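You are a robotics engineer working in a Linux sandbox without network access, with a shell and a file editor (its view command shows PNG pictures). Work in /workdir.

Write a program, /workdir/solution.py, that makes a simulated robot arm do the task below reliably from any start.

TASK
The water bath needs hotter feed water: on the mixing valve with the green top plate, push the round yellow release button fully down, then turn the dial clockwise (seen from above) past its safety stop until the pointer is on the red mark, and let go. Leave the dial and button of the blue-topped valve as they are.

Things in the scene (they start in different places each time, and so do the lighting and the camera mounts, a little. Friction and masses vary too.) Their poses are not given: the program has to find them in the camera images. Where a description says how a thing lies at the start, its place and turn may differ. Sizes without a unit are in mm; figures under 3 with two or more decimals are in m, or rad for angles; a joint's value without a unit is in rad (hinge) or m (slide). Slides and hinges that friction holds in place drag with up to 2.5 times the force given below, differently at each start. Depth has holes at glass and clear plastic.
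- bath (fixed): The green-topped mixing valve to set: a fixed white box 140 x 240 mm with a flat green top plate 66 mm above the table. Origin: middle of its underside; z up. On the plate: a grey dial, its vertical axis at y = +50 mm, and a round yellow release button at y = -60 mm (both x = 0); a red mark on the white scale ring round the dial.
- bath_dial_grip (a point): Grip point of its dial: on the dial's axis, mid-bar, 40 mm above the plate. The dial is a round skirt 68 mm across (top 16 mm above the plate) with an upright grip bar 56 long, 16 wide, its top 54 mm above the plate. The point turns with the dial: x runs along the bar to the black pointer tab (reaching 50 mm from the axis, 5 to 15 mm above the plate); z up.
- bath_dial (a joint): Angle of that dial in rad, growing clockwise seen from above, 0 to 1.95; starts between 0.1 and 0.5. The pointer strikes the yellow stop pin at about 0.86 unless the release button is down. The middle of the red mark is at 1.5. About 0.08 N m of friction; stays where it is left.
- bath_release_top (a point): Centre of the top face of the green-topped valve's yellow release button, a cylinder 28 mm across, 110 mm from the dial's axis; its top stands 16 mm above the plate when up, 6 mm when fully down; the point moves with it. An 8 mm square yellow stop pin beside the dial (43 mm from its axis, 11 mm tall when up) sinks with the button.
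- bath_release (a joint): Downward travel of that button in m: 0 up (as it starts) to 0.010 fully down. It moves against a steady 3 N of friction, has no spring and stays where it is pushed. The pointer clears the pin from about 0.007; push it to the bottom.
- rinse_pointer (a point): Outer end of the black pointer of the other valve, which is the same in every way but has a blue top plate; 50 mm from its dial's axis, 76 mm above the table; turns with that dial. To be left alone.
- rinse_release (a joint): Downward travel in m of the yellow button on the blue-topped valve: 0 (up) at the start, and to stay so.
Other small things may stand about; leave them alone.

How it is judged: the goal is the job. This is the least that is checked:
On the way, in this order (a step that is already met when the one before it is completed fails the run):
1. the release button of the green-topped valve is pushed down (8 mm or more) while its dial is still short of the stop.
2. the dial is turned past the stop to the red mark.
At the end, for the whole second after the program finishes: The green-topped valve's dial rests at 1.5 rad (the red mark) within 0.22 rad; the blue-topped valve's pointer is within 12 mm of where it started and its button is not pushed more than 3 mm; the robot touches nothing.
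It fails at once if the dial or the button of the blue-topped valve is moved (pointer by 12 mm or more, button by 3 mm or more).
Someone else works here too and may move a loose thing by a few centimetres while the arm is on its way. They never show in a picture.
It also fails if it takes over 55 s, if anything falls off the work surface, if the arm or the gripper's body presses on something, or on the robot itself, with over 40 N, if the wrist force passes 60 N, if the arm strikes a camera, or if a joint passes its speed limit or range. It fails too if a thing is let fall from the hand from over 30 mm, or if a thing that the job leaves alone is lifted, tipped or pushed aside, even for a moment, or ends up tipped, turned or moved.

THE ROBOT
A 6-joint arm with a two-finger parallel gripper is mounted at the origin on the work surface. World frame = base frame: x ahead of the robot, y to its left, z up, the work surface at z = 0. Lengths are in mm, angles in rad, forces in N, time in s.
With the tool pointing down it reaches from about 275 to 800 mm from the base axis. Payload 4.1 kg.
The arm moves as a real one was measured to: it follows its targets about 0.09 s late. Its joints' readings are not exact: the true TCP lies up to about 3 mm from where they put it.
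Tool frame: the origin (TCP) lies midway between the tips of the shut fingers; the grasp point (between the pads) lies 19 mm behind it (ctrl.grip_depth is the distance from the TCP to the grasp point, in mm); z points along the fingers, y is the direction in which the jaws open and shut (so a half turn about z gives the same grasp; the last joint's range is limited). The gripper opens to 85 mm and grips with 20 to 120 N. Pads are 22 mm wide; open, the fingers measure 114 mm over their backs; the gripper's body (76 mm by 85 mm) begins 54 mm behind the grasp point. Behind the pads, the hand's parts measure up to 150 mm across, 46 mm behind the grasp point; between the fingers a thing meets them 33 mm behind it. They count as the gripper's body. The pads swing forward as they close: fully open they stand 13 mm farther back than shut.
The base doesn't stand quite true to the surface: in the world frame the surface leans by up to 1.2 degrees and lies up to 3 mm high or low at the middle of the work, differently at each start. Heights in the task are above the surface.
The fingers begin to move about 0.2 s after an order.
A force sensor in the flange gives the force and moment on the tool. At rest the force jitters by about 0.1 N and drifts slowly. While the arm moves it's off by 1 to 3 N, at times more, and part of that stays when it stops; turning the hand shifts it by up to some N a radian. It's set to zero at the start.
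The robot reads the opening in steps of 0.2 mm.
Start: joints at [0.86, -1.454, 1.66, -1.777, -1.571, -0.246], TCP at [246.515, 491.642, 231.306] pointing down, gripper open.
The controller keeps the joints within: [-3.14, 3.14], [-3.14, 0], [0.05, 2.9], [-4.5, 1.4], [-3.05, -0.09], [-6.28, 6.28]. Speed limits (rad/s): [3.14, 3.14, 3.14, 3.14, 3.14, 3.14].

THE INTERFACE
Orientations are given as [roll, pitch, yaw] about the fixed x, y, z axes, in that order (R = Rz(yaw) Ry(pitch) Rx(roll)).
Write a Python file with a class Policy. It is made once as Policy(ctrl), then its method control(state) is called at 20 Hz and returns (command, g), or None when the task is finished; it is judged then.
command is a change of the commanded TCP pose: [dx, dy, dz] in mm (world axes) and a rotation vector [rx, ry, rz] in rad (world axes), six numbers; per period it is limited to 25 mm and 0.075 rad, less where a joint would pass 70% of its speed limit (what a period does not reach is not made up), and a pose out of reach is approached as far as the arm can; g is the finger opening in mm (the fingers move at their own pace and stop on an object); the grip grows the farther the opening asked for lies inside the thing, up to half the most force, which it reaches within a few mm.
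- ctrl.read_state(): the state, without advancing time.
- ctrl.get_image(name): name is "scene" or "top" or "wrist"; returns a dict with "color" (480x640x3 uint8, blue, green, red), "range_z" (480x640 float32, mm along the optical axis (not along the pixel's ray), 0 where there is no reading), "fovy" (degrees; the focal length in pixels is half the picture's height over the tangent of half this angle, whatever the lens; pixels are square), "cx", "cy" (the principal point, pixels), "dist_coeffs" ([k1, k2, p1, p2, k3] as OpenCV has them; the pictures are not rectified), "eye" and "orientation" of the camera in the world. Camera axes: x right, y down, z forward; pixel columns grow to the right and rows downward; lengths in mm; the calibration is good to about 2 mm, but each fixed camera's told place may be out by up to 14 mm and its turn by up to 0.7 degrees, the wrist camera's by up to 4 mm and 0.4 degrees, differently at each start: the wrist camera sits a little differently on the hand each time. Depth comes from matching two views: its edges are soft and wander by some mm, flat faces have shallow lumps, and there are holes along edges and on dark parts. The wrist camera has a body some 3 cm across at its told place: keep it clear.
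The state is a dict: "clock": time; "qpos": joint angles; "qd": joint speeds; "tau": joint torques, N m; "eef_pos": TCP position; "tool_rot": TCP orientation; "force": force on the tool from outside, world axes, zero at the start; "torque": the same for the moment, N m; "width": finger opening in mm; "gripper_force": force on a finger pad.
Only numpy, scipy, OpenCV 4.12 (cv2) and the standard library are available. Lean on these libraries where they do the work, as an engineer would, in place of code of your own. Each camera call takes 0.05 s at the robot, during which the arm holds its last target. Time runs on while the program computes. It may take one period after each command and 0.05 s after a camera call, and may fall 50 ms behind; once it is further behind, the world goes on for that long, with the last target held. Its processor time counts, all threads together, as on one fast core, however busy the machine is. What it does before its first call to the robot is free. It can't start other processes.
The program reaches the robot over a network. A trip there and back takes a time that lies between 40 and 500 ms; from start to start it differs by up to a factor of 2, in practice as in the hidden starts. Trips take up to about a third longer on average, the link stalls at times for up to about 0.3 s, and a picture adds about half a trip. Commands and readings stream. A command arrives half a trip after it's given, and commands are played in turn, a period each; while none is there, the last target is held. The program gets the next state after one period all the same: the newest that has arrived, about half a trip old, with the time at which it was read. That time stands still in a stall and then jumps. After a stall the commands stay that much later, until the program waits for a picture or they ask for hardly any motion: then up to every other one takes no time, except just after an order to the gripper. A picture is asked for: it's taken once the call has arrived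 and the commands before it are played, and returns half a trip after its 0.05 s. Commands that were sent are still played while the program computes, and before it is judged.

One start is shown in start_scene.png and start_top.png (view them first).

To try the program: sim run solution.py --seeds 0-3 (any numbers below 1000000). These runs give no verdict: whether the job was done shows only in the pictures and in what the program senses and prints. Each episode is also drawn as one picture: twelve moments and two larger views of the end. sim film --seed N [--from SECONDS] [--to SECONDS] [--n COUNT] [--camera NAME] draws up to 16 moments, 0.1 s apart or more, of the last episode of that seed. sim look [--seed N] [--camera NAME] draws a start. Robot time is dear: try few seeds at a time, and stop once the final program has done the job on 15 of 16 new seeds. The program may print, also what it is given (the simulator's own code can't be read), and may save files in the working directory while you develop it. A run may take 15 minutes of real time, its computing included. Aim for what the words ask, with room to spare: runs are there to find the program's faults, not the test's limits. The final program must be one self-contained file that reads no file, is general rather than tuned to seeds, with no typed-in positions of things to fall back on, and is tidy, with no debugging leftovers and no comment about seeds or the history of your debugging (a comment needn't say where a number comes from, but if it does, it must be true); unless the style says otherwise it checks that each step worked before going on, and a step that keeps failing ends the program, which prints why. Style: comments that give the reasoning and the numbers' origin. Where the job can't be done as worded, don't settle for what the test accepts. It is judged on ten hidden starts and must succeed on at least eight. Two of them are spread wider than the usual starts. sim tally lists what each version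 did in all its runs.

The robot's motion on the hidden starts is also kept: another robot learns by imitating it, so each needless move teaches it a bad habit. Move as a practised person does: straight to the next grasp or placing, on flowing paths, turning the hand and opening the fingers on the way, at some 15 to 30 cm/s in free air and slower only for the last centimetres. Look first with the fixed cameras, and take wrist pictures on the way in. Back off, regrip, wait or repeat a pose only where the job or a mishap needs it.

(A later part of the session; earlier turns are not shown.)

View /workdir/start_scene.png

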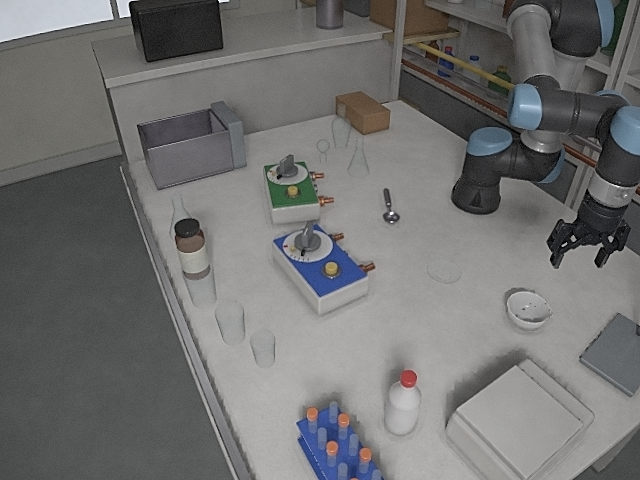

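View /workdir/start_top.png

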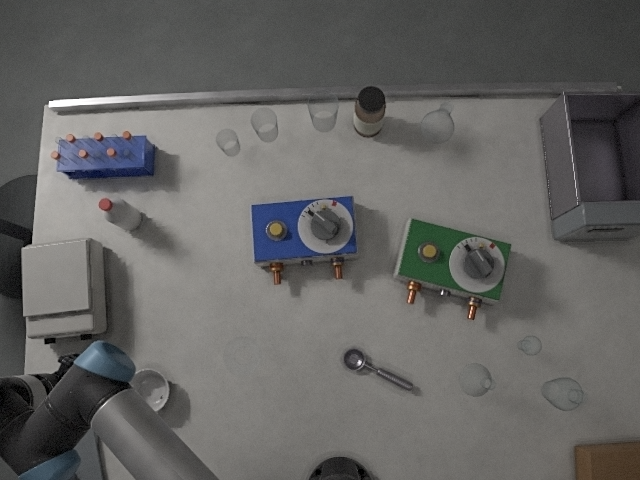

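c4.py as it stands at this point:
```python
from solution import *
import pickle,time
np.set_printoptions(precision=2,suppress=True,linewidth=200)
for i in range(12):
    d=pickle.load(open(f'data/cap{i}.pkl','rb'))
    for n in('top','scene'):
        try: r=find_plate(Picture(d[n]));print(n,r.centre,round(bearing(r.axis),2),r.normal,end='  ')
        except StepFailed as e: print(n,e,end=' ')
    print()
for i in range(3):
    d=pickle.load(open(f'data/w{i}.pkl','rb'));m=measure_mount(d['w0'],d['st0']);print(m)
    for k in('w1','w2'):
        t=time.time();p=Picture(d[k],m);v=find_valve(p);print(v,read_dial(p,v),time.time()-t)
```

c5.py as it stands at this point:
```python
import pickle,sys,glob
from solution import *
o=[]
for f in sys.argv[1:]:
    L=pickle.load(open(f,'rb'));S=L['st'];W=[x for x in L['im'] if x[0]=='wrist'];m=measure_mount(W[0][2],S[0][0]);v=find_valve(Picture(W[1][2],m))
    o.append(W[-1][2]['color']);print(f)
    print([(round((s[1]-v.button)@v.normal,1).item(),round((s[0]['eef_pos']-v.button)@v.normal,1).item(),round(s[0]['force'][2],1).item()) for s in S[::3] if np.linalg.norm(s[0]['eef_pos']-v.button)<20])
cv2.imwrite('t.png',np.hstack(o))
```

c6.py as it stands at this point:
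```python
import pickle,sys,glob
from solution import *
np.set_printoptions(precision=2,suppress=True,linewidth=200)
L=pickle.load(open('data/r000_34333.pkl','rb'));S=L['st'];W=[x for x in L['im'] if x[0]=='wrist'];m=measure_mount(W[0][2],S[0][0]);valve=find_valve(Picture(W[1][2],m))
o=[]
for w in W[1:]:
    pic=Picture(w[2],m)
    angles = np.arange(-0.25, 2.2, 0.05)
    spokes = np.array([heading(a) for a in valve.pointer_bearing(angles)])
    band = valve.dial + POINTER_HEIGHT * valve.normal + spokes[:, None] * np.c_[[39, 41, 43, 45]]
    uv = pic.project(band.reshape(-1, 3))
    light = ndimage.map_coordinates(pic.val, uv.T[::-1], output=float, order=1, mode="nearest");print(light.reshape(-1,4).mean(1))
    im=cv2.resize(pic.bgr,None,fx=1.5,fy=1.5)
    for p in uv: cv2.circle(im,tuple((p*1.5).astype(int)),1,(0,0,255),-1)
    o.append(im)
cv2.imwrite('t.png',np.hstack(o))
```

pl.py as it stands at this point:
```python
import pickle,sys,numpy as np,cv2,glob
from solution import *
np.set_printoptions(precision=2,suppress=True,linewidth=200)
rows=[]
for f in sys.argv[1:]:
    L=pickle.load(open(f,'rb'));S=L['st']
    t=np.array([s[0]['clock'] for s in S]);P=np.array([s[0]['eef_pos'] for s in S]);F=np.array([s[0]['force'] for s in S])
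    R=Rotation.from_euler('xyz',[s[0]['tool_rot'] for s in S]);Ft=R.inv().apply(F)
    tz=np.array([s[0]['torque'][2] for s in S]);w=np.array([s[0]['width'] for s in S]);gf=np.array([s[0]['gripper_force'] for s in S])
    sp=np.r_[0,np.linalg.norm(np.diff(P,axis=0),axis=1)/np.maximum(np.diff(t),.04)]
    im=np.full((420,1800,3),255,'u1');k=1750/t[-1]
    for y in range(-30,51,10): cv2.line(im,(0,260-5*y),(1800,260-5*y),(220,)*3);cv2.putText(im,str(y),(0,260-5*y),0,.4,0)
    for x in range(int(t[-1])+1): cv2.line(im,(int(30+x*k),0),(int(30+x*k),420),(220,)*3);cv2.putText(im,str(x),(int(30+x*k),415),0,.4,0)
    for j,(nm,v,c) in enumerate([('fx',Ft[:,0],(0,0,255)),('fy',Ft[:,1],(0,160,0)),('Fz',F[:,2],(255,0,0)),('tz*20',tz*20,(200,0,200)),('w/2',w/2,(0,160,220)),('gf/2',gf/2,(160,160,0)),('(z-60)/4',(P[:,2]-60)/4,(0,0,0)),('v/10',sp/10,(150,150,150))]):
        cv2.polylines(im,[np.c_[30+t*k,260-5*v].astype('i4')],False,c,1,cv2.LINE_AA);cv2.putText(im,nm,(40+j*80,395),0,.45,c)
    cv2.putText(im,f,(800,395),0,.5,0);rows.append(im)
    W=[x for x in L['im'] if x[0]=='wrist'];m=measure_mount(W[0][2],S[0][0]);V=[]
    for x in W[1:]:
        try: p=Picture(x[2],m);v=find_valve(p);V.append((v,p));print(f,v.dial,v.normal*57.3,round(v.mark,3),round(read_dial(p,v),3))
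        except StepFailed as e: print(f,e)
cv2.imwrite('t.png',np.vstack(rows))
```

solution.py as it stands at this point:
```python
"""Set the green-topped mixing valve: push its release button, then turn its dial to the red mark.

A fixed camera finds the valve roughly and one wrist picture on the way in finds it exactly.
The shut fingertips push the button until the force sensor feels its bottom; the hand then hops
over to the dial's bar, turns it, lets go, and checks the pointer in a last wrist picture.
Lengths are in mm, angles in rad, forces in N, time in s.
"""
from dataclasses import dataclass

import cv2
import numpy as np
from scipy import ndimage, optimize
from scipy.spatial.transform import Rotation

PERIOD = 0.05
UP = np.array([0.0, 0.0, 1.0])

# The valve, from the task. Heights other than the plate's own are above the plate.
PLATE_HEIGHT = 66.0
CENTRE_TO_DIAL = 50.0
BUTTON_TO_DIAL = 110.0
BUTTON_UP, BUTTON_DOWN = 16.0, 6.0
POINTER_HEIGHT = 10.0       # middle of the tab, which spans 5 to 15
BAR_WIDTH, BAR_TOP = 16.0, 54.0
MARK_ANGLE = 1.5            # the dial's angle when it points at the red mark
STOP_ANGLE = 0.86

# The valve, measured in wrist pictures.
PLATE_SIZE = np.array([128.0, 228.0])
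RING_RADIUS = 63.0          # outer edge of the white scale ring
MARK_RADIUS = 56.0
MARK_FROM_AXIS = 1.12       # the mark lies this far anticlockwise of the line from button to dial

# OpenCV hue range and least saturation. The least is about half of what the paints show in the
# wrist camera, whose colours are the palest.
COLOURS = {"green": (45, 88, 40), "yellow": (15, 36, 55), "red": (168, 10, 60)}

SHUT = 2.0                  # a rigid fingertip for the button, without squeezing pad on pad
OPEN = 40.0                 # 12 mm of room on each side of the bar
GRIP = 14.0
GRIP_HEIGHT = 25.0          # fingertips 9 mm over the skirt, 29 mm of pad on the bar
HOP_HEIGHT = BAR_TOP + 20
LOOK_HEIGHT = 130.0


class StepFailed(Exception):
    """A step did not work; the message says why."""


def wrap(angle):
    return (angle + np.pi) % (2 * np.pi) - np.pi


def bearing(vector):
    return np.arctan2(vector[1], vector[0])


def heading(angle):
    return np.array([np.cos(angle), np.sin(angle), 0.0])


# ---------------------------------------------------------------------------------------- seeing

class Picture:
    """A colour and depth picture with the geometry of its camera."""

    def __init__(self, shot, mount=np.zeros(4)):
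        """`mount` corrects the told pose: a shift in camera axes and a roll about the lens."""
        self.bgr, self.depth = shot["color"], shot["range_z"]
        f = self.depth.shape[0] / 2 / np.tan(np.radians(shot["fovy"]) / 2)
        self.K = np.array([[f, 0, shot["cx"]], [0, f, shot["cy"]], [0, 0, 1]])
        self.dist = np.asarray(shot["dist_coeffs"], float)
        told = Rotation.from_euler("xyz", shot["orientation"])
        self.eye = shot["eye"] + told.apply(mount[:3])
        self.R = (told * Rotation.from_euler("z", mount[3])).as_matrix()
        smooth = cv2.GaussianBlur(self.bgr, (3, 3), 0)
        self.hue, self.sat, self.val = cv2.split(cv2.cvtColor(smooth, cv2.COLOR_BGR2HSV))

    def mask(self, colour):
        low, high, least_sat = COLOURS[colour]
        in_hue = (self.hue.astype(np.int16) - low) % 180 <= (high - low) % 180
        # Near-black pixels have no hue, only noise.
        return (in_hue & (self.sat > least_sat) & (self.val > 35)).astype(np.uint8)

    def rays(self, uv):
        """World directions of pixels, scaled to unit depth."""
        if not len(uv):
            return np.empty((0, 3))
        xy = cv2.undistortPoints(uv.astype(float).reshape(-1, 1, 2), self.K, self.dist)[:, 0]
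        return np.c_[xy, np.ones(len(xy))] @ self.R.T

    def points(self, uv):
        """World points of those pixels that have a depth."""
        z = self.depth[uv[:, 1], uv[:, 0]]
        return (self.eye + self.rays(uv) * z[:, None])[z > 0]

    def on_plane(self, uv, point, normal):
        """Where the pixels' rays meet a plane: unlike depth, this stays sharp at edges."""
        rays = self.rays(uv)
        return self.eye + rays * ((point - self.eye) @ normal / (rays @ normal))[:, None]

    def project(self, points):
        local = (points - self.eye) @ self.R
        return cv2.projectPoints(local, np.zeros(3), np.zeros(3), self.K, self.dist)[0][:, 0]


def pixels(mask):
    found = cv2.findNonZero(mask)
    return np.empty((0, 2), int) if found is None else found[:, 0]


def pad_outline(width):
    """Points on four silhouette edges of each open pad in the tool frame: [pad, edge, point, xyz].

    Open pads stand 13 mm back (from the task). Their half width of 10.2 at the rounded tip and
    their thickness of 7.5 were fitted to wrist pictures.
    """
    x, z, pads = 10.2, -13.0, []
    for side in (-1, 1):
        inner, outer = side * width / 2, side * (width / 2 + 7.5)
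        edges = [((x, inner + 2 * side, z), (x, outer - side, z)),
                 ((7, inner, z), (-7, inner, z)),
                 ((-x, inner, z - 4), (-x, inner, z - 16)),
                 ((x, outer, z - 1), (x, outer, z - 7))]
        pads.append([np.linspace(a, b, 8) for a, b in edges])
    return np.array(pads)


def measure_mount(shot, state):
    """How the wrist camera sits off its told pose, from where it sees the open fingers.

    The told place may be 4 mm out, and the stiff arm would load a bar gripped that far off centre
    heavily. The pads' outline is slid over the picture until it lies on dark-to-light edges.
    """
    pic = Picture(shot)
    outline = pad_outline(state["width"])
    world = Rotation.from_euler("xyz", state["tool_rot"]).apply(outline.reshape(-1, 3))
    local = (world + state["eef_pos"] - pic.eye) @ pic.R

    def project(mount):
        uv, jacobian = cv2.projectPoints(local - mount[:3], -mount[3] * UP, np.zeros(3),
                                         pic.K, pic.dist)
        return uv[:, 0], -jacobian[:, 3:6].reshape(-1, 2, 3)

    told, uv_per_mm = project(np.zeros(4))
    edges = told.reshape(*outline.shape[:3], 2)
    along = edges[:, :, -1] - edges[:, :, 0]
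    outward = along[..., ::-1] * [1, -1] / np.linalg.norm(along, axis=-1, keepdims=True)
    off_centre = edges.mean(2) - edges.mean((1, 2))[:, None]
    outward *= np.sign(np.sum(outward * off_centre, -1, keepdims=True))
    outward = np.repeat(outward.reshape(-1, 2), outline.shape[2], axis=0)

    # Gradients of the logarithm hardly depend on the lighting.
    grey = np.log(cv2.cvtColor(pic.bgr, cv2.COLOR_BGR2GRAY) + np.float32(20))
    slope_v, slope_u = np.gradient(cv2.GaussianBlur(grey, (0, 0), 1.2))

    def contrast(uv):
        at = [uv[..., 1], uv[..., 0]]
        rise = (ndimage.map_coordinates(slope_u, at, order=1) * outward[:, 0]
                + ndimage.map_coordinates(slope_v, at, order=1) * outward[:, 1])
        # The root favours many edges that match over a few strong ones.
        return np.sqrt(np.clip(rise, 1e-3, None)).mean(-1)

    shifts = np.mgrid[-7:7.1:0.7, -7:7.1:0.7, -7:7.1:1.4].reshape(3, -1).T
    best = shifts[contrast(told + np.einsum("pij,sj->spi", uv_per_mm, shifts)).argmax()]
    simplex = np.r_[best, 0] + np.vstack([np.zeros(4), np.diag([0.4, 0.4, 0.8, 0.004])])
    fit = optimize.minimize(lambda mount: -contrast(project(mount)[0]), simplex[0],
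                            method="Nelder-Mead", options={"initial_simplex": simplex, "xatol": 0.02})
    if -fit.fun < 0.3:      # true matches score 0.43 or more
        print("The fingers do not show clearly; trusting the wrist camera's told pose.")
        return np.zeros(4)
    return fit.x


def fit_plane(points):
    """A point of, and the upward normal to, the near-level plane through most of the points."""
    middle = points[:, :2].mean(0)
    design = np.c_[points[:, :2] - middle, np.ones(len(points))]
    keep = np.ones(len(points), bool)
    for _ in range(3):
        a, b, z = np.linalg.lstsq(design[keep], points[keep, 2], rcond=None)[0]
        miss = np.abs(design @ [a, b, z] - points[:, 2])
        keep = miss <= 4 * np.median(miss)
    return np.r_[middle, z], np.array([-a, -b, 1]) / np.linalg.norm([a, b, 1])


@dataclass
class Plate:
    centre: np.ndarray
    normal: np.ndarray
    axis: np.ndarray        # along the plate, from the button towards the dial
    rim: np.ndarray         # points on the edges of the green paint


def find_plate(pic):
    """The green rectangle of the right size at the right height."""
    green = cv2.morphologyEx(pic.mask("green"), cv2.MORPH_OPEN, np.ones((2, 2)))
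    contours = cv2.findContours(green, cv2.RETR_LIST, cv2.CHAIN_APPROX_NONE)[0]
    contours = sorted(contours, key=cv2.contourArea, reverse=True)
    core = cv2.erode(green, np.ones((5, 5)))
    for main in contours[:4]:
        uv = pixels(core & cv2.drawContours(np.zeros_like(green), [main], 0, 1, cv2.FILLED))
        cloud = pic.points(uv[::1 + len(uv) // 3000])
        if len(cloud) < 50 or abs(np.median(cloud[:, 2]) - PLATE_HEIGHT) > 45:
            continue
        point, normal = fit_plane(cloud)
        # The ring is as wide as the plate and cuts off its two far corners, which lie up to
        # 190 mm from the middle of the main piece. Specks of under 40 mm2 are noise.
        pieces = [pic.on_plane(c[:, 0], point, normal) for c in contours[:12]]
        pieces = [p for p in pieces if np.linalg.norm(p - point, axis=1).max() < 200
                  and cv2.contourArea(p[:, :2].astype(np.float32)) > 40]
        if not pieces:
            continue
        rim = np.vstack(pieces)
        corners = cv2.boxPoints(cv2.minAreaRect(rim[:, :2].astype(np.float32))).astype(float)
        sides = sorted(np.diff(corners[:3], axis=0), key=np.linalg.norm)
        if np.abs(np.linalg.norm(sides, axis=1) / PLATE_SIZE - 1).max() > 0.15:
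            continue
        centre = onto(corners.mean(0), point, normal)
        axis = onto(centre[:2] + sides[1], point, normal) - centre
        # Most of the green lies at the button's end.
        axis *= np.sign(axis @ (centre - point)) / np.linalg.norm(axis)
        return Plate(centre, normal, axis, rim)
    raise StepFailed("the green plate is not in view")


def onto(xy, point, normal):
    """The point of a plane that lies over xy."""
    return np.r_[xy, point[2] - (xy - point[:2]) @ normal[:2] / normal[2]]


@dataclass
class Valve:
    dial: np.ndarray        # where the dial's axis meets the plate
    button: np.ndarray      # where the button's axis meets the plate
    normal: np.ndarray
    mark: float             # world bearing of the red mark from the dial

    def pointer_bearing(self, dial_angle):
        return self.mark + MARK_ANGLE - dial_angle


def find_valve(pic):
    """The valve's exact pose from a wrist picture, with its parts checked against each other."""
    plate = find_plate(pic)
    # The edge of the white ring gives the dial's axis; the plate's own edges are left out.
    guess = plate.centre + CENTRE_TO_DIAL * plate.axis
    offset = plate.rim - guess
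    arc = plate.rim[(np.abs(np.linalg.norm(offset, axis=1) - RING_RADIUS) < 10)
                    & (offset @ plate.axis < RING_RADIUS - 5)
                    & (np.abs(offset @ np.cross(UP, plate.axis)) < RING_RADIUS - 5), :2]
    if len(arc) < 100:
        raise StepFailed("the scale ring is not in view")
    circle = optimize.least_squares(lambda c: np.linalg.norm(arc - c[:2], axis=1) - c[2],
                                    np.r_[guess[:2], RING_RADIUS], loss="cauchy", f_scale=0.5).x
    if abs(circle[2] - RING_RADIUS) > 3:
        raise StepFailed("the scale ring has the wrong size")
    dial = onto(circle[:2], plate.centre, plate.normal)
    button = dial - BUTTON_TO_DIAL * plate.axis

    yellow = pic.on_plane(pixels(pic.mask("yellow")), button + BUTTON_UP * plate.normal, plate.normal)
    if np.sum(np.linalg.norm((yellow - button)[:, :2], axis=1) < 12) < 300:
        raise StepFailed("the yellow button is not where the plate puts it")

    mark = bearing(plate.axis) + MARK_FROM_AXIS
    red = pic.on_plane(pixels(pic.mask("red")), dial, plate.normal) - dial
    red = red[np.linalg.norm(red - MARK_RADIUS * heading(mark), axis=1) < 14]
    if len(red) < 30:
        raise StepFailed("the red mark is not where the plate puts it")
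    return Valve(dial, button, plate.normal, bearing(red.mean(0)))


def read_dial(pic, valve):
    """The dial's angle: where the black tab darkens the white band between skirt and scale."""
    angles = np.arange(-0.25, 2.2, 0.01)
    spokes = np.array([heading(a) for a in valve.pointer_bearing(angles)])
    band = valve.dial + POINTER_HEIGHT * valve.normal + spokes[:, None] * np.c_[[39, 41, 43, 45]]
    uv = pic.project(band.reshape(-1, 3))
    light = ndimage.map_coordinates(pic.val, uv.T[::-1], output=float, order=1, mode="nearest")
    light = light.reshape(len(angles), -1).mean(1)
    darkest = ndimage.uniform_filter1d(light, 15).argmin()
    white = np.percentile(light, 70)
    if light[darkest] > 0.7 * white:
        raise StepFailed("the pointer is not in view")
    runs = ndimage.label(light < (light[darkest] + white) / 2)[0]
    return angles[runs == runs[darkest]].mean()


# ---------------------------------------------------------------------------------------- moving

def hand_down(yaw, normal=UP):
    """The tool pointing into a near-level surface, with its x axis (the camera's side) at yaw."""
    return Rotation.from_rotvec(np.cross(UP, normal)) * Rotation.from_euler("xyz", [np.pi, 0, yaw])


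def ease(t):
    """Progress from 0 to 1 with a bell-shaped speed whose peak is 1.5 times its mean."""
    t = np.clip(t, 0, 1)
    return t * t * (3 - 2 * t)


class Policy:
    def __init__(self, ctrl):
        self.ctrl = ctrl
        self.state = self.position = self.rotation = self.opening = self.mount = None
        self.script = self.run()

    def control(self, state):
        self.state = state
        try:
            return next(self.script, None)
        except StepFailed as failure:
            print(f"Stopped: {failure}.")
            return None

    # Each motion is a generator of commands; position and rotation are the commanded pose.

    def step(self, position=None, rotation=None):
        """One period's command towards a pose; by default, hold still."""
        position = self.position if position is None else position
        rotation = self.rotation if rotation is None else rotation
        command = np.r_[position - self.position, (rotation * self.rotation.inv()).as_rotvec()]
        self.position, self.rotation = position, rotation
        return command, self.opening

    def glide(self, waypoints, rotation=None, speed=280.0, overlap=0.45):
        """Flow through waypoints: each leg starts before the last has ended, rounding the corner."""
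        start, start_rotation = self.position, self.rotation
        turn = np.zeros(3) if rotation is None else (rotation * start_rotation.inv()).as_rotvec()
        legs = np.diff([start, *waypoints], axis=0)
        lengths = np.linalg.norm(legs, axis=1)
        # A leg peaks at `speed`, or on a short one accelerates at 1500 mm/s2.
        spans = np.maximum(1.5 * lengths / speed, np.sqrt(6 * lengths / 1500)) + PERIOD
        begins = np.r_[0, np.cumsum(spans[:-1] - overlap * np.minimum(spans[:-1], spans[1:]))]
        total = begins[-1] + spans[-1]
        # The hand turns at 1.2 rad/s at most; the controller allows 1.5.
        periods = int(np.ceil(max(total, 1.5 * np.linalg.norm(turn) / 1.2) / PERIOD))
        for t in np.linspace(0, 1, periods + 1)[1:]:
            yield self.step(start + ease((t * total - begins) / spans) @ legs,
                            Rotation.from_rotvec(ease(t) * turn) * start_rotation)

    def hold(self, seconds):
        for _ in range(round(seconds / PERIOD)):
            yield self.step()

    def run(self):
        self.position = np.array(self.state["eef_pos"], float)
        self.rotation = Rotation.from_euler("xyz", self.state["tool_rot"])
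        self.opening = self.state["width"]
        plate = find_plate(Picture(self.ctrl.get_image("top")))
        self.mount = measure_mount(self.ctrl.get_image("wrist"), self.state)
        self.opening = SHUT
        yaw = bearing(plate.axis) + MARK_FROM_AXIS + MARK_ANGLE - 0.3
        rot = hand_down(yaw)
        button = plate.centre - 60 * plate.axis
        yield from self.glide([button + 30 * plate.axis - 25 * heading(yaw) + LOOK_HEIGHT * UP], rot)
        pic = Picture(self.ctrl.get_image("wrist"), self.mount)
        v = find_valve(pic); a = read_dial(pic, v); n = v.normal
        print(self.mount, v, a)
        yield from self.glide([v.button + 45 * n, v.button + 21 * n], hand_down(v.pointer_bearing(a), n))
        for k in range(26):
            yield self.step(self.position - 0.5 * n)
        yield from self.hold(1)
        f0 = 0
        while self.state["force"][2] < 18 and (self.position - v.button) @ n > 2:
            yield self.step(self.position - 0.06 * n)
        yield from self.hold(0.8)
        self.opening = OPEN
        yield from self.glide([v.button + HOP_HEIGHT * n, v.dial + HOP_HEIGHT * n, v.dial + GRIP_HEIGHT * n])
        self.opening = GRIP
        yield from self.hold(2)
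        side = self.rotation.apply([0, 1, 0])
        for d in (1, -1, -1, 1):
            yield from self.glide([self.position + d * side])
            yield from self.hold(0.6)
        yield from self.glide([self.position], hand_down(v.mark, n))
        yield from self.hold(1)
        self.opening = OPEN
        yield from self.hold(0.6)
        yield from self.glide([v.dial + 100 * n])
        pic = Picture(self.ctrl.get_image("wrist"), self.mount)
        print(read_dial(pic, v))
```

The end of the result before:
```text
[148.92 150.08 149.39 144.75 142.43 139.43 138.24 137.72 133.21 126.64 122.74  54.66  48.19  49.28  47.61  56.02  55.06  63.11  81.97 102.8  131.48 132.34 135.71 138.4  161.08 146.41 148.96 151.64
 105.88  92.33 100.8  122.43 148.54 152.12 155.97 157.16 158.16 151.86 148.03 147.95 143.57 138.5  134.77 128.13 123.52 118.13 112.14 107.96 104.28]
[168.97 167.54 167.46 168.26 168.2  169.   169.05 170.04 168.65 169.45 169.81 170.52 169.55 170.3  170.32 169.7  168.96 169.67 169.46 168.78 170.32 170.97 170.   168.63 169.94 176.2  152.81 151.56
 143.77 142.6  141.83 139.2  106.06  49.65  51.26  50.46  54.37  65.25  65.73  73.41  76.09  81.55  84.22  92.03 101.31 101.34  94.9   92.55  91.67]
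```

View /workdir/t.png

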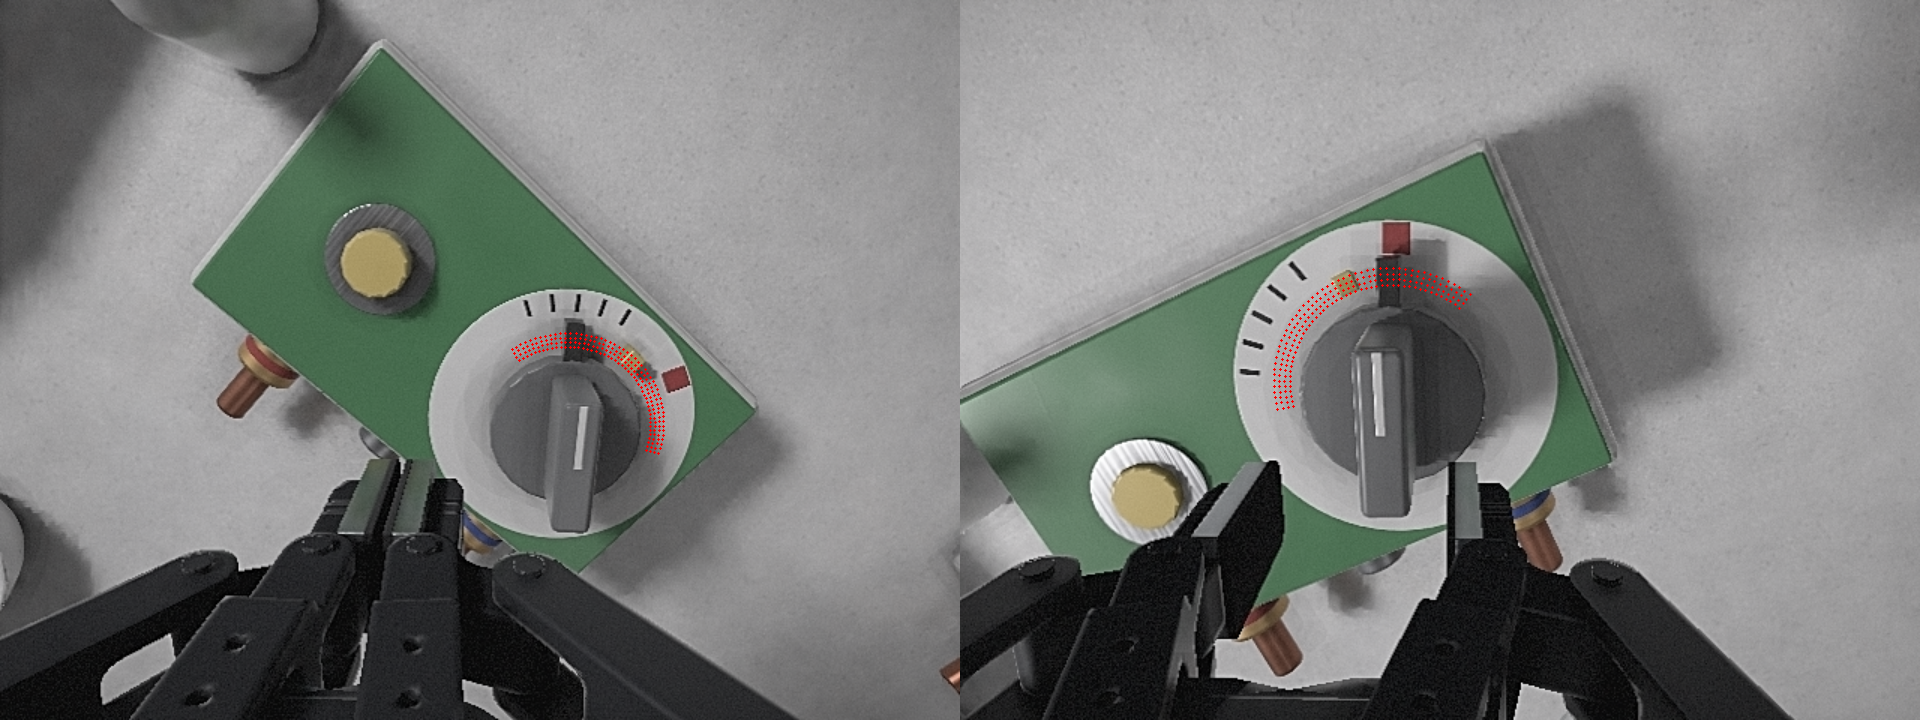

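```bash
cd /workdir; cat > ed.py <<'E'
s=open('solution.py').read()
a=s.index('def read_dial');s=s[:a]+'''def read_dial(pic, valve):
    """The dial's angle, from the long axis of its bar's top.

    Height picks the bar out whatever the light; the black pointer merges with its own shadow.
    """
    top = valve.dial + BAR_TOP * valve.normal
    box = pic.project(top + np.array([[x, y, 0] for x in (-36, 36) for y in (-36, 36)]))
    near = cv2.fillConvexPoly(np.zeros(pic.depth.shape, np.uint8),
                              cv2.convexHull(box.astype(np.int32)), 1)
    uv = pixels(near & (pic.depth > 0))
    uv = uv[np.abs((pic.points(uv) - top) @ valve.normal) < 7]
    flat = (pic.on_plane(uv, top, valve.normal) - top)[:, :2].astype(np.float32)
    flat = flat[np.linalg.norm(flat, axis=1) < 33]
    if len(flat) < 300:
        raise StepFailed("the dial's bar is not in view")
    variances, axes = np.linalg.eigh(np.cov(flat.T))
    if variances[1] < 4 * variances[0]:     # 12 for the whole 56 x 16 top
        raise StepFailed("the dial's bar is partly hidden")
    # The bar's two ends look alike, but the dial's range, 0 to 1.95, is less than a half turn.
    return (valve.pointer_bearing(0) - bearing(axes[:, 1]) + 0.6) % np.pi - 0.6


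# ---------------------------------------------------------------------------------------- moving

def hand_down(yaw, normal=UP):
    """The tool pointing into a near-level surface, with its x axis (the camera's side) at yaw."""
    return Rotation.from_rotvec(np.cross(UP, normal)) * Rotation.from_euler("xyz", [np.pi, 0, yaw])


def stroke(length, speed, acceleration):
    """The share of a move to make in each period: a smooth ramp up, a cruise, a ramp down."""
    ramp = np.clip(np.sqrt(length / acceleration), PERIOD, speed / acceleration)
    periods = int(np.ceil((max(length / speed, ramp) + ramp) / PERIOD))
    t = (np.arange(periods) + 0.5) * PERIOD
    pace = 1 - np.cos(np.pi * np.minimum(np.minimum(t, t[::-1]) / ramp, 1))
    return pace / pace.sum()


class Policy:
    """Each step of the job is a generator of commands; `control` hands out one per period."""

    def __init__(self, ctrl):
        self.ctrl = ctrl
        self.state = None
        self.position = self.rotation = self.opening = None     # as last commanded
        self.mount = None
        self.script = self.run()

    def control(self, state):
        self.state = state
        try:
            return next(self.script, None)
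        except StepFailed as failure:
            print(f"Stopped: {failure}.")
            return None

    def run(self):
        self.position = np.array(self.state["eef_pos"], float)
        self.rotation = Rotation.from_euler("xyz", self.state["tool_rot"])
        self.opening = self.state["width"]
        plate = self.survey()
        self.mount = measure_mount(self.ctrl.get_image("wrist"), self.state)
        valve, angle = yield from self.approach(plate)

        for attempt in range(1, TRIES + 1):
            try:
                # A dial that is still short of the stop after a try may be held by the pin.
                if angle < STOP_ANGLE + 0.1:
                    yield from self.press_button(valve, angle)
                yield from self.grip_bar(valve, angle)
                yield from self.turn_to_mark(valve)
            except StepFailed as failure:
                print(f"Try {attempt}: {failure}.")
            yield from self.withdraw(valve)
            angle = yield from self.look(lambda pic: read_dial(pic, valve))
            if abs(angle - MARK_ANGLE) < ON_MARK:
                print(f"Done: the dial reads {angle:.2f} rad.")
                return
        raise StepFailed(f"the dial reads {angle:.2f} rad after {TRIES} tries")

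    # The steps of the job.

    def survey(self):
        """The plate as a fixed camera sees it, good to some 25 mm."""
        try:
            return find_plate(Picture(self.ctrl.get_image("top")))
        except StepFailed:
            return find_plate(Picture(self.ctrl.get_image("scene")))

    def approach(self, plate):
        """Come in over the button, shutting the fingers, and measure the valve and its dial."""
        # The hand already takes the turn of a dial in the middle of its starting range, 0.3.
        yaw = bearing(plate.axis) + MARK_FROM_AXIS + MARK_ANGLE - 0.3
        button = plate.centre + (CENTRE_TO_DIAL - BUTTON_TO_DIAL) * plate.axis
        # From here the whole plate shows, clear of the fingers at the foot of the picture.
        view = button + 20 * plate.axis - 40 * heading(yaw)
        self.opening = SHUT
        yield from self.glide([np.r_[view[:2], PLATE_HEIGHT + LOOK_HEIGHT]], hand_down(yaw))

        def measure(pic):
            valve = find_valve(pic)
            return valve, read_dial(pic, valve)

        return (yield from self.look(measure))

    def press_button(self, valve, angle):
        """Push the button to its bottom with the shut fingertips.

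        Readings can be most of a second old, too late to stop on. So the command goes no lower
        than PUSH below where the bottom can be at the highest, which bounds the force whatever
        the delay: the bottom lies a full travel below the last height at which the pads felt
        nothing, and never above the height that the fingers have reached.
        """
        def height(point):
            return (point - valve.button) @ valve.normal

        self.opening = SHUT
        over = [valve.button + h * valve.normal for h in (HOP_HEIGHT, BUTTON_UP + 7)]
        yield from self.glide(over, hand_down(valve.pointer_bearing(angle), valve.normal), overlap=0.8)

        travel = BUTTON_UP - BUTTON_DOWN
        free, touched = np.inf, False
        rest = self.state["force"] @ valve.normal
        for _ in range(round(6 / PERIOD)):
            reached, load = height(self.state["eef_pos"]), self.state["force"] @ valve.normal
            touched = touched or (self.state["gripper_force"] > 0.5 and reached < BUTTON_UP + 7)
            if not touched:
                free, rest = reached, load
            elif load - rest > BOTTOM_FORCE:
                if free - reached < travel - 1 and reached > BUTTON_DOWN + 2:
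                    raise StepFailed("the button stopped short of its bottom")
                return
            if reached < BUTTON_DOWN - 5:
                break
            # Until the touch is reported, allow for a plate 4 mm higher than it was seen.
            bottom = min(reached, free - travel if touched else BUTTON_DOWN + 4)
            drop = np.clip(height(self.position) - (bottom - PUSH), 0, PRESS_SPEED * PERIOD)
            yield self.step(-drop * valve.normal)
        raise StepFailed("the button's bottom was not felt")

    def grip_bar(self, valve, angle):
        """Hop over the bar's top, opening on the way, come down astride it and close."""
        self.opening = OPEN
        path = [valve.dial + h * valve.normal for h in (HOP_HEIGHT, GRIP_HEIGHT)]
        rise = HOP_HEIGHT - (self.position - valve.dial) @ valve.normal
        if rise > 0:
            path.insert(0, self.position + rise * valve.normal)
        yield from self.glide(path, hand_down(valve.pointer_bearing(angle), valve.normal))
        self.opening = GRIP
        for _ in range(round(2.5 / PERIOD)):
            if self.state["gripper_force"] > 20 and abs(self.state["width"] - BAR_WIDTH) < 2.5:
                return
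            yield self.step()
        raise StepFailed("the fingers did not close on the bar")

    def turn_to_mark(self, valve):
        """Turn the hand about the dial's axis, giving way to any sideways load from the bar."""
        turn = (hand_down(valve.mark, valve.normal) * self.rotation.inv()).as_rotvec()
        rest = self.state["torque"] @ valve.normal
        for share in stroke(np.linalg.norm(turn), TURN_SPEED, TURN_ACCELERATION):
            if abs(self.state["torque"] @ valve.normal - rest) > JAM_TORQUE:
                raise StepFailed("the dial is jammed")
            side_load = self.state["force"] * [1, 1, 0]
            yield self.step(GIVE * PERIOD * side_load, share * turn)

    def withdraw(self, valve):
        """Let go and rise straight up, then hover over the dial, where the camera sees it."""
        self.opening = OPEN
        yield from self.hold(0.3)   # the fingers start 0.2 s after the order
        rise = CHECK_HEIGHT - (self.position - valve.dial) @ valve.normal
        yield from self.glide([self.position + rise * valve.normal,
                               valve.dial + CHECK_HEIGHT * valve.normal])

    def look(self, measure):
        """Measure something in a wrist picture; if that fails, try again from higher up."""
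        for attempt in range(1, TRIES + 1):
            yield from self.hold(0.1)   # the arm runs 0.09 s behind its targets
            try:
                return measure(Picture(self.ctrl.get_image("wrist"), self.mount))
            except StepFailed as failure:
                if attempt == TRIES:
                    raise
                print(f"Looking again: {failure}.")
            yield from self.glide([self.position + 35 * UP])

    # Motion.

    def step(self, shift=np.zeros(3), turn=np.zeros(3)):
        """One period's command; by default, hold still."""
        self.position = self.position + shift
        self.rotation = Rotation.from_rotvec(turn) * self.rotation
        return np.r_[shift, turn], self.opening

    def hold(self, seconds):
        for _ in range(round(seconds / PERIOD)):
            yield self.step()

    def glide(self, waypoints, rotation=None, overlap=0.45):
        """Flow through waypoints, turning the hand on the way.

        Each leg starts before the last has ended, by `overlap` of the shorter one's time, which
        rounds the corner between them.
        """
        shifts, previous = np.zeros((0, 3)), 0
        for leg in np.diff([self.position, *waypoints], axis=0):
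            steps = np.outer(stroke(np.linalg.norm(leg), SPEED, ACCELERATION), leg)
            shared = int(overlap * min(previous, len(steps)))
            shifts = np.vstack([shifts, np.zeros((len(steps) - shared, 3))])
            shifts[-len(steps):] += steps
            previous = len(steps)
        turn = np.zeros(3) if rotation is None else (rotation * self.rotation.inv()).as_rotvec()
        # The turn is spread over the whole path; the path waits for a turn that takes longer.
        shares = stroke(np.linalg.norm(turn), TURN_SPEED, TURN_ACCELERATION)
        phase = np.linspace(0, 1, max(len(shifts), len(shares)) + 1)

        def spread(steps):
            done = np.vstack([np.zeros(3), np.cumsum(steps, axis=0)])
            return np.diff(interpolate.make_interp_spline(np.linspace(0, 1, len(done)), done, k=1)(phase), axis=0)

        for shift, twist in zip(spread(shifts), spread(np.outer(shares, turn))):
            yield self.step(shift, twist)
'''
s=s.replace("from scipy import ndimage","from scipy import interpolate, ndimage")
s=s.replace("POINTER_HEIGHT = 10.0       # middle of the tab, which spans 5 to 15\n","")
a=s.index('SHUT =');b=s.index('class StepFailed')
s=s[:a]+'''# Finger openings.
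SHUT = 2.0                  # one blunt tip for the button, without squeezing pad on pad
OPEN = 40.0                 # 12 mm of room on each side of the bar
GRIP = BAR_WIDTH - 2        # measured to give nearly the full 60 N

# Heights of the fingertips above the plate.
GRIP_HEIGHT = 25.0          # 9 mm over the skirt, with 29 mm of pad on the bar
HOP_HEIGHT = BAR_TOP + 20
CHECK_HEIGHT = 100.0        # the whole bar shows beyond the fingertips
LOOK_HEIGHT = 130.0         # the way in passes over the bottles, measured at up to 170 mm tall

SPEED, ACCELERATION = 280.0, 800.0
TURN_SPEED, TURN_ACCELERATION = 1.1, 3.0    # the controller allows 1.5 rad/s
PRESS_SPEED = 15.0

# Against the button the arm was measured to give about 1 mm per 15 N, so PUSH makes some 20 N.
PUSH = 1.5
BOTTOM_FORCE = 11.0         # the button's friction is at most 2.5 x 3 N
JAM_TORQUE = 0.8            # N m; the dial's friction is at most 2.5 x 0.08
# mm/s per N of side load. The grip was measured at up to 10 N/mm sideways, so a load fades
# over 1.4 s or more: slowly enough to be stable with readings that are a second old.
GIVE = 0.07

ON_MARK = 0.08              # the mark is about 11 mm wide, or 0.1 rad to each side
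TRIES = 3


'''+s[b:]
s=s.replace('''def wrap(angle):
    return (angle + np.pi) % (2 * np.pi) - np.pi


''','').replace("np.mgrid[-7:7.1:0.7, -7:7.1:0.7, -7:7.1:1.4]","np.mgrid[-7.7:7.8:0.7, -7.7:7.8:0.7, -7:7.1:1.4]")
open('solution.py','w').write(s)
E
python3 ed.py; python3 c4.py | tail -9; python3 pl.py data/r*.pkl
cat > c7.py <<'E'
from solution import *
import pickle
np.set_printoptions(precision=1,suppress=True,linewidth=200)
p=Policy(None);p.position=np.array([0,0,5.]);p.rotation=hand_down(0)
print(np.array([p.position for _ in p.glide([np.array([0,0,74.]),np.array([110,0,74.]),np.array([110,0,25.])])])[:,::2].T)
p.position=np.array([60,0,130.])
print(np.array([p.position for _ in p.glide([np.array([0,0,74.]),np.array([0,0,23.])],hand_down(.2),overlap=.8)])[:,::2].T)
p.position=np.array([110,0,100.])
print(np.array([p.position for _ in p.glide([np.array([0,0,74.]),np.array([0,0,23.])],hand_down(.2),overlap=.8)])[:,::2].T)
print(stroke(800,280,800)*800*20,stroke(1.3,1.1,3)*26,stroke(0,1.1,3))
for f in('r000_34333','r002_33516'):
  S=pickle.load(open(f'data/{f}.pkl','rb'))['st'];print(np.array([s[0]['gripper_force'] for s in S[20:150]]))
E
python3 c7.py
```

```text
top [554.22 276.01  68.21] -1.44 [-0.01  0.01  1.  ]  scene [565.99 289.29  64.02] -1.45 [-0.01 -0.01  1.  ]  
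top [ 664.48 -202.33   67.46] -1.66 [0.03 0.   1.  ]  scene [ 648.78 -185.92   57.23] -1.67 [ 0.06 -0.01  1.  ]  
top [530.86 154.08  60.12] -1.85 [ 0.01 -0.    1.  ]  scene [532.73 171.79  64.55] -1.85 [-0.   -0.03  1.  ]  
top [504.91 288.55  60.25] -1.58 [-0.  0.  1.]  scene [520.85 290.16  61.82] -1.58 [-0.02  0.    1.  ]  
[-0.88 -1.74  2.25  0.  ]
Valve(dial=array([ 596.13, -306.85,   64.  ]), button=array([ 567.88, -200.54,   64.04]), normal=array([-0.02, -0.01,  1.  ]), mark=np.float64(-0.1763916118688523)) 0.16104538597573614 0.019814252853393555
Valve(dial=array([ 595.48, -307.35,   63.93]), button=array([ 567.26, -201.03,   63.98]), normal=array([-0.02, -0.01,  1.  ]), mark=np.float64(-0.17933994666366315)) -0.030799991663522208 0.019879579544067383
[-1.49 -4.23 -0.91 -0.  ]
Valve(dial=array([531.37, 220.85,  67.37]), button=array([533.63, 330.81,  68.99]), normal=array([-0.  , -0.01,  1.  ]), mark=np.float64(-0.45397824406917386)) 0.366039293016185 0.02013874053955078
data/r000_34333.pkl [530.86 221.2   67.22] [-0.34 -0.84 57.29] -0.453 0.367
data/r000_34333.pkl [529.41 222.3   67.37] [-0.2  -0.87 57.29] -0.463 1.484
data/r001_34646.pkl [549.94 193.77  69.  ] [ 0.74  0.19 57.29] -0.39 0.323
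data/r001_34646.pkl [548.78 193.57  68.9 ] [ 0.76 -0.03 57.29] -0.396 1.478
data/r002_33516.pkl [ 595.46 -307.2    64.09] [-0.99 -0.3  57.29] -0.177 0.153
data/r002_33516.pkl [ 594.84 -307.58   63.97] [-1.11 -0.52 57.29] -0.182 1.487
[[  0.    0.    0.    0.    0.    0.    0.    0.2   1.7   5.6  12.4  22.3  34.5  48.1  61.9  75.5  87.7  97.6 104.4 108.3 109.8 110.  110.  110.  110.  110.  110.  110. ]
 [  5.2   6.9  11.2  18.5  28.4  39.5  50.6  60.5  67.8  72.1  73.8  74.   74.   74.   74.   74.   74.   74.   73.8  71.7  66.8  59.   49.5  40.   32.2  27.3  25.2  25. ]]
[[ 59.9  58.7  55.7  50.5  43.2  34.6  25.4  16.8   9.5   4.3   1.3   0.1   0.    0.    0.    0. ]
 [129.9 128.8 126.  121.1 114.3 106.   95.8  83.5  70.   56.8  45.4  36.   29.2  24.9  23.2  23. ]]
[[109.8 108.5 105.1  98.9  90.2  79.3  67.2  55.   42.8  30.7  19.8  11.1   4.9   1.5   0.2  -0.   -0.   -0.   -0. ]
 [100.   99.6  98.8  97.4  95.3  92.7  89.9  87.   83.9  79.3  72.5  63.7  54.   44.6  35.9  29.2  24.9  23.2  23. ]]
[  3.5  30.1  78.1 137.9 197.8 245.8 272.4 275.9 275.9 275.9 275.9 275.9 275.9 275.9 275.9 275.9 275.9 275.9 275.9 275.9 275.9 275.9 275.9 275.9 275.9 275.9 275.9 275.9 275.9 275.9 275.9 275.9 275.9
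 275.9 275.9 275.9 275.9 275.9 275.9 275.9 275.9 275.9 275.9 275.9 275.9 275.9 275.9 275.9 275.9 275.9 275.9 275.9 275.9 275.9 275.9 275.9 275.9 275.9 272.4 245.8 197.8 137.9  78.1  30.1   3.5] [0.  0.1 0.3 0.5 0.7 0.9 1.1 1.1 1.1 1.1 1.1 1.1 1.1 1.1 1.1 1.1 1.1 1.1 1.1 1.1 1.1 1.1 1.1 1.1 1.1 0.9 0.7 0.5 0.3 0.1 0. ] [0.5 0.5]
[ 0.   0.   0.   0.   0.   0.   0.   0.   0.   0.   0.   0.   0.   0.   0.   0.   0.   0.   0.   0.   0.   0.   0.   0.   0.   0.   0.   0.   0.   0.   0.   0.   0.   0.   0.   0.   0.   0.   0.
  0.   0.   0.   0.   0.   0.   0.   0.   0.   2.2  2.2  2.2  2.2  2.2  2.2  2.2  2.2  2.2  2.2  2.2  2.2  2.2  2.2  2.2  2.2  2.2  2.2  2.2  2.2  2.2  2.3  2.7  2.7  2.7  2.6  2.6  2.6  2.6  2.6
  2.6  2.6  2.6  2.6  2.6  2.6  2.6  2.6  2.6  2.6  2.9  3.2  3.6  4.   4.2  4.6  4.9  5.3  5.6  6.   6.3  6.7  7.   7.4  7.7  7.9  8.3  8.7  9.1  9.4  9.6 10.1 10.3 10.3 10.3 10.2 10.2 10.2 10.2
 10.2 10.2 10.2 10.2 10.2 10.2 10.2 10.2 10.2  7.   0.   0.   0. ]
[0.  0.  0.  0.  0.  0.  0.  0.  0.  0.  0.  0.  0.  0.  0.  0.  0.  0.  0.  0.  0.  0.  0.  0.  0.  0.  0.  0.  0.  0.  0.  0.  0.  0.  0.  0.  0.  0.  0.  0.  0.  0.  0.  0.  0.  0.  0.  0.  0.
 0.  0.  0.  0.  0.  0.  0.  0.  0.  0.  0.  0.  0.  0.  0.  0.  0.  0.  0.  0.  0.  0.  0.  0.  0.  0.  0.  0.  0.  0.  0.  0.  0.  0.  0.  0.  0.  0.  0.  0.  0.  0.  0.  0.  0.  0.  0.  0.  0.
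 0.  0.  0.  0.  0.  1.8 1.8 1.8 1.8 1.8 1.8 1.8 1.8 1.8 1.8 1.8 1.8 1.8 1.8 1.8 1.8 1.8 1.8 1.8 1.8 1.8 1.8 1.8 1.8 1.8 1.8 1.8]
Traceback (most recent call last):
  File "/workdir/c4.py", line 13, in <module>
    t=time.time();p=Picture(d[k],m);v=find_valve(p);print(v,read_dial(p,v),time.time()-t)
                                                            ~~~~~~~~~^^^^^
  File "/workdir/solution.py", line 304, in read_dial
    raise StepFailed("the dial's bar is partly hidden")
solution.StepFailed: the dial's bar is partly hidden
```

```bash
cd /workdir; sed -i 's/if variances\[1\] < 4 \* variances\[0\]:     # 12 for the whole 56 x 16 top/if variances[1] < 6 * variances[0]:     # (56 \/ 16)^2 = 12 for the whole top/; s/MARK_FROM_AXIS = 1.12 /MARK_FROM_AXIS = 1.13 /' solution.py
mkdir -p old; mv data/r*.pkl old/
sed -i 's/^    cv2.putText(im,f,(800/    print(f,"peak",np.linalg.norm(F,axis=1).max().round(1))\n&/' pl.py
cat solution.py dbg_tail.py > dbg.py; sim run dbg.py --seeds 6-9; python3 pl.py data/r*.pkl; cp t.png t2.png; python3 c5.py data/r*.pkl
```

View /workdir/t2.png

```text
seed 6: ran (10.85 s)
  peaks (forces smoothed over 0.04 s; joint_speed as a share of its limit): {'wrist_N': 26.61, 'joint_speed': 0.35}
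  printed:
    Done: the dial reads 1.50 rad.
    data/r000_38456.pkl
seed 7: ran (13.78 s)
  peaks (forces smoothed over 0.04 s; joint_speed as a share of its limit): {'wrist_N': 20.6, 'joint_speed': 0.33}
  printed:
    Looking again: the scale ring has the wrong size.
    Done: the dial reads 1.50 rad.
    data/r002_31265.pkl
seed 8: ran (11.19 s)
  peaks (forces smoothed over 0.04 s; joint_speed as a share of its limit): {'wrist_N': 13.44, 'joint_speed': 0.35}
  printed:
    Done: the dial reads 1.50 rad.
    data/r001_37378.pkl
seed 9: ran (12.36 s)
  peaks (forces smoothed over 0.04 s; joint_speed as a share of its limit): {'wrist_N': 17.03, 'joint_speed': 0.34}
  printed:
    Done: the dial reads 1.50 rad.
    data/r003_36553.pkl
seed 6 drawn, picture: /workdir/pics/film_22_6.png
seed 7 drawn, picture: /workdir/pics/film_22_7.png
seed 8 drawn, picture: /workdir/pics/film_22_8.png
seed 9 drawn, picture: /workdir/pics/film_22_9.png
4 run
data/r000_38456.pkl peak 27.3
data/r000_38456.pkl [471.55 185.77  70.61] [ 0.93 -0.26 57.29] -0.11 0.15
data/r000_38456.pkl [470.72 185.4   70.64] [ 0.86 -0.46 57.29] -0.115 1.495
data/r001_37378.pkl peak 20.7
data/r001_37378.pkl [562.89 238.86  67.26] [ 0.28  0.15 57.3 ] -0.284 0.309
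data/r001_37378.pkl the scale ring has the wrong size
data/r002_31265.pkl peak 37.3
data/r002_31265.pkl the scale ring has the wrong size
data/r002_31265.pkl [ 594.95 -310.88   61.45] [-0.46 -0.71 57.29] -0.701 0.303
data/r002_31265.pkl [ 593.83 -308.71   61.71] [-0.35 -1.04 57.29] -0.708 1.491
data/r003_36553.pkl peak 27.5
data/r003_36553.pkl [ 653.18 -254.58   66.49] [ 0.4   0.35 57.3 ] -0.518 0.265
data/r003_36553.pkl [ 651.71 -255.11   66.48] [ 0.44  0.54 57.3 ] -0.524 1.497
data/r000_38456.pkl
[(15.5, 19.6, 0.3), (13.2, 17.5, 0.3), (11.0, 15.2, 3.9), (8.7, 13.3, 4.0), (6.5, 10.8, 4.1), (5.0, 8.5, 4.3), (4.9, 6.4, 8.2), (11.1, 6.1, 23.0), (39.4, 6.3, 12.7), (67.8, 16.0, -1.5)]
data/r001_37378.pkl
[(15.5, 19.9, 0.1), (13.3, 17.7, 0.1), (11.0, 15.4, 3.2), (8.8, 13.4, 3.6), (6.5, 11.3, 3.3), (4.7, 8.9, 3.8), (4.7, 6.9, 3.6), (6.5, 5.4, 12.3), (28.0, 5.4, 12.6), (60.4, 7.7, -2.0)]
Traceback (most recent call last):
  File "/workdir/c5.py", line 5, in <module>
    L=pickle.load(open(f,'rb'));S=L['st'];W=[x for x in L['im'] if x[0]=='wrist'];m=measure_mount(W[0][2],S[0][0]);v=find_valve(Picture(W[1][2],m))
                                                                                                                     ~~~~~~~~~~^^^^^^^^^^^^^^^^^^^^
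  File "/workdir/solution.py", line 271, in find_valve
    raise StepFailed("the scale ring has the wrong size")
solution.StepFailed: the scale ring has the wrong size
```

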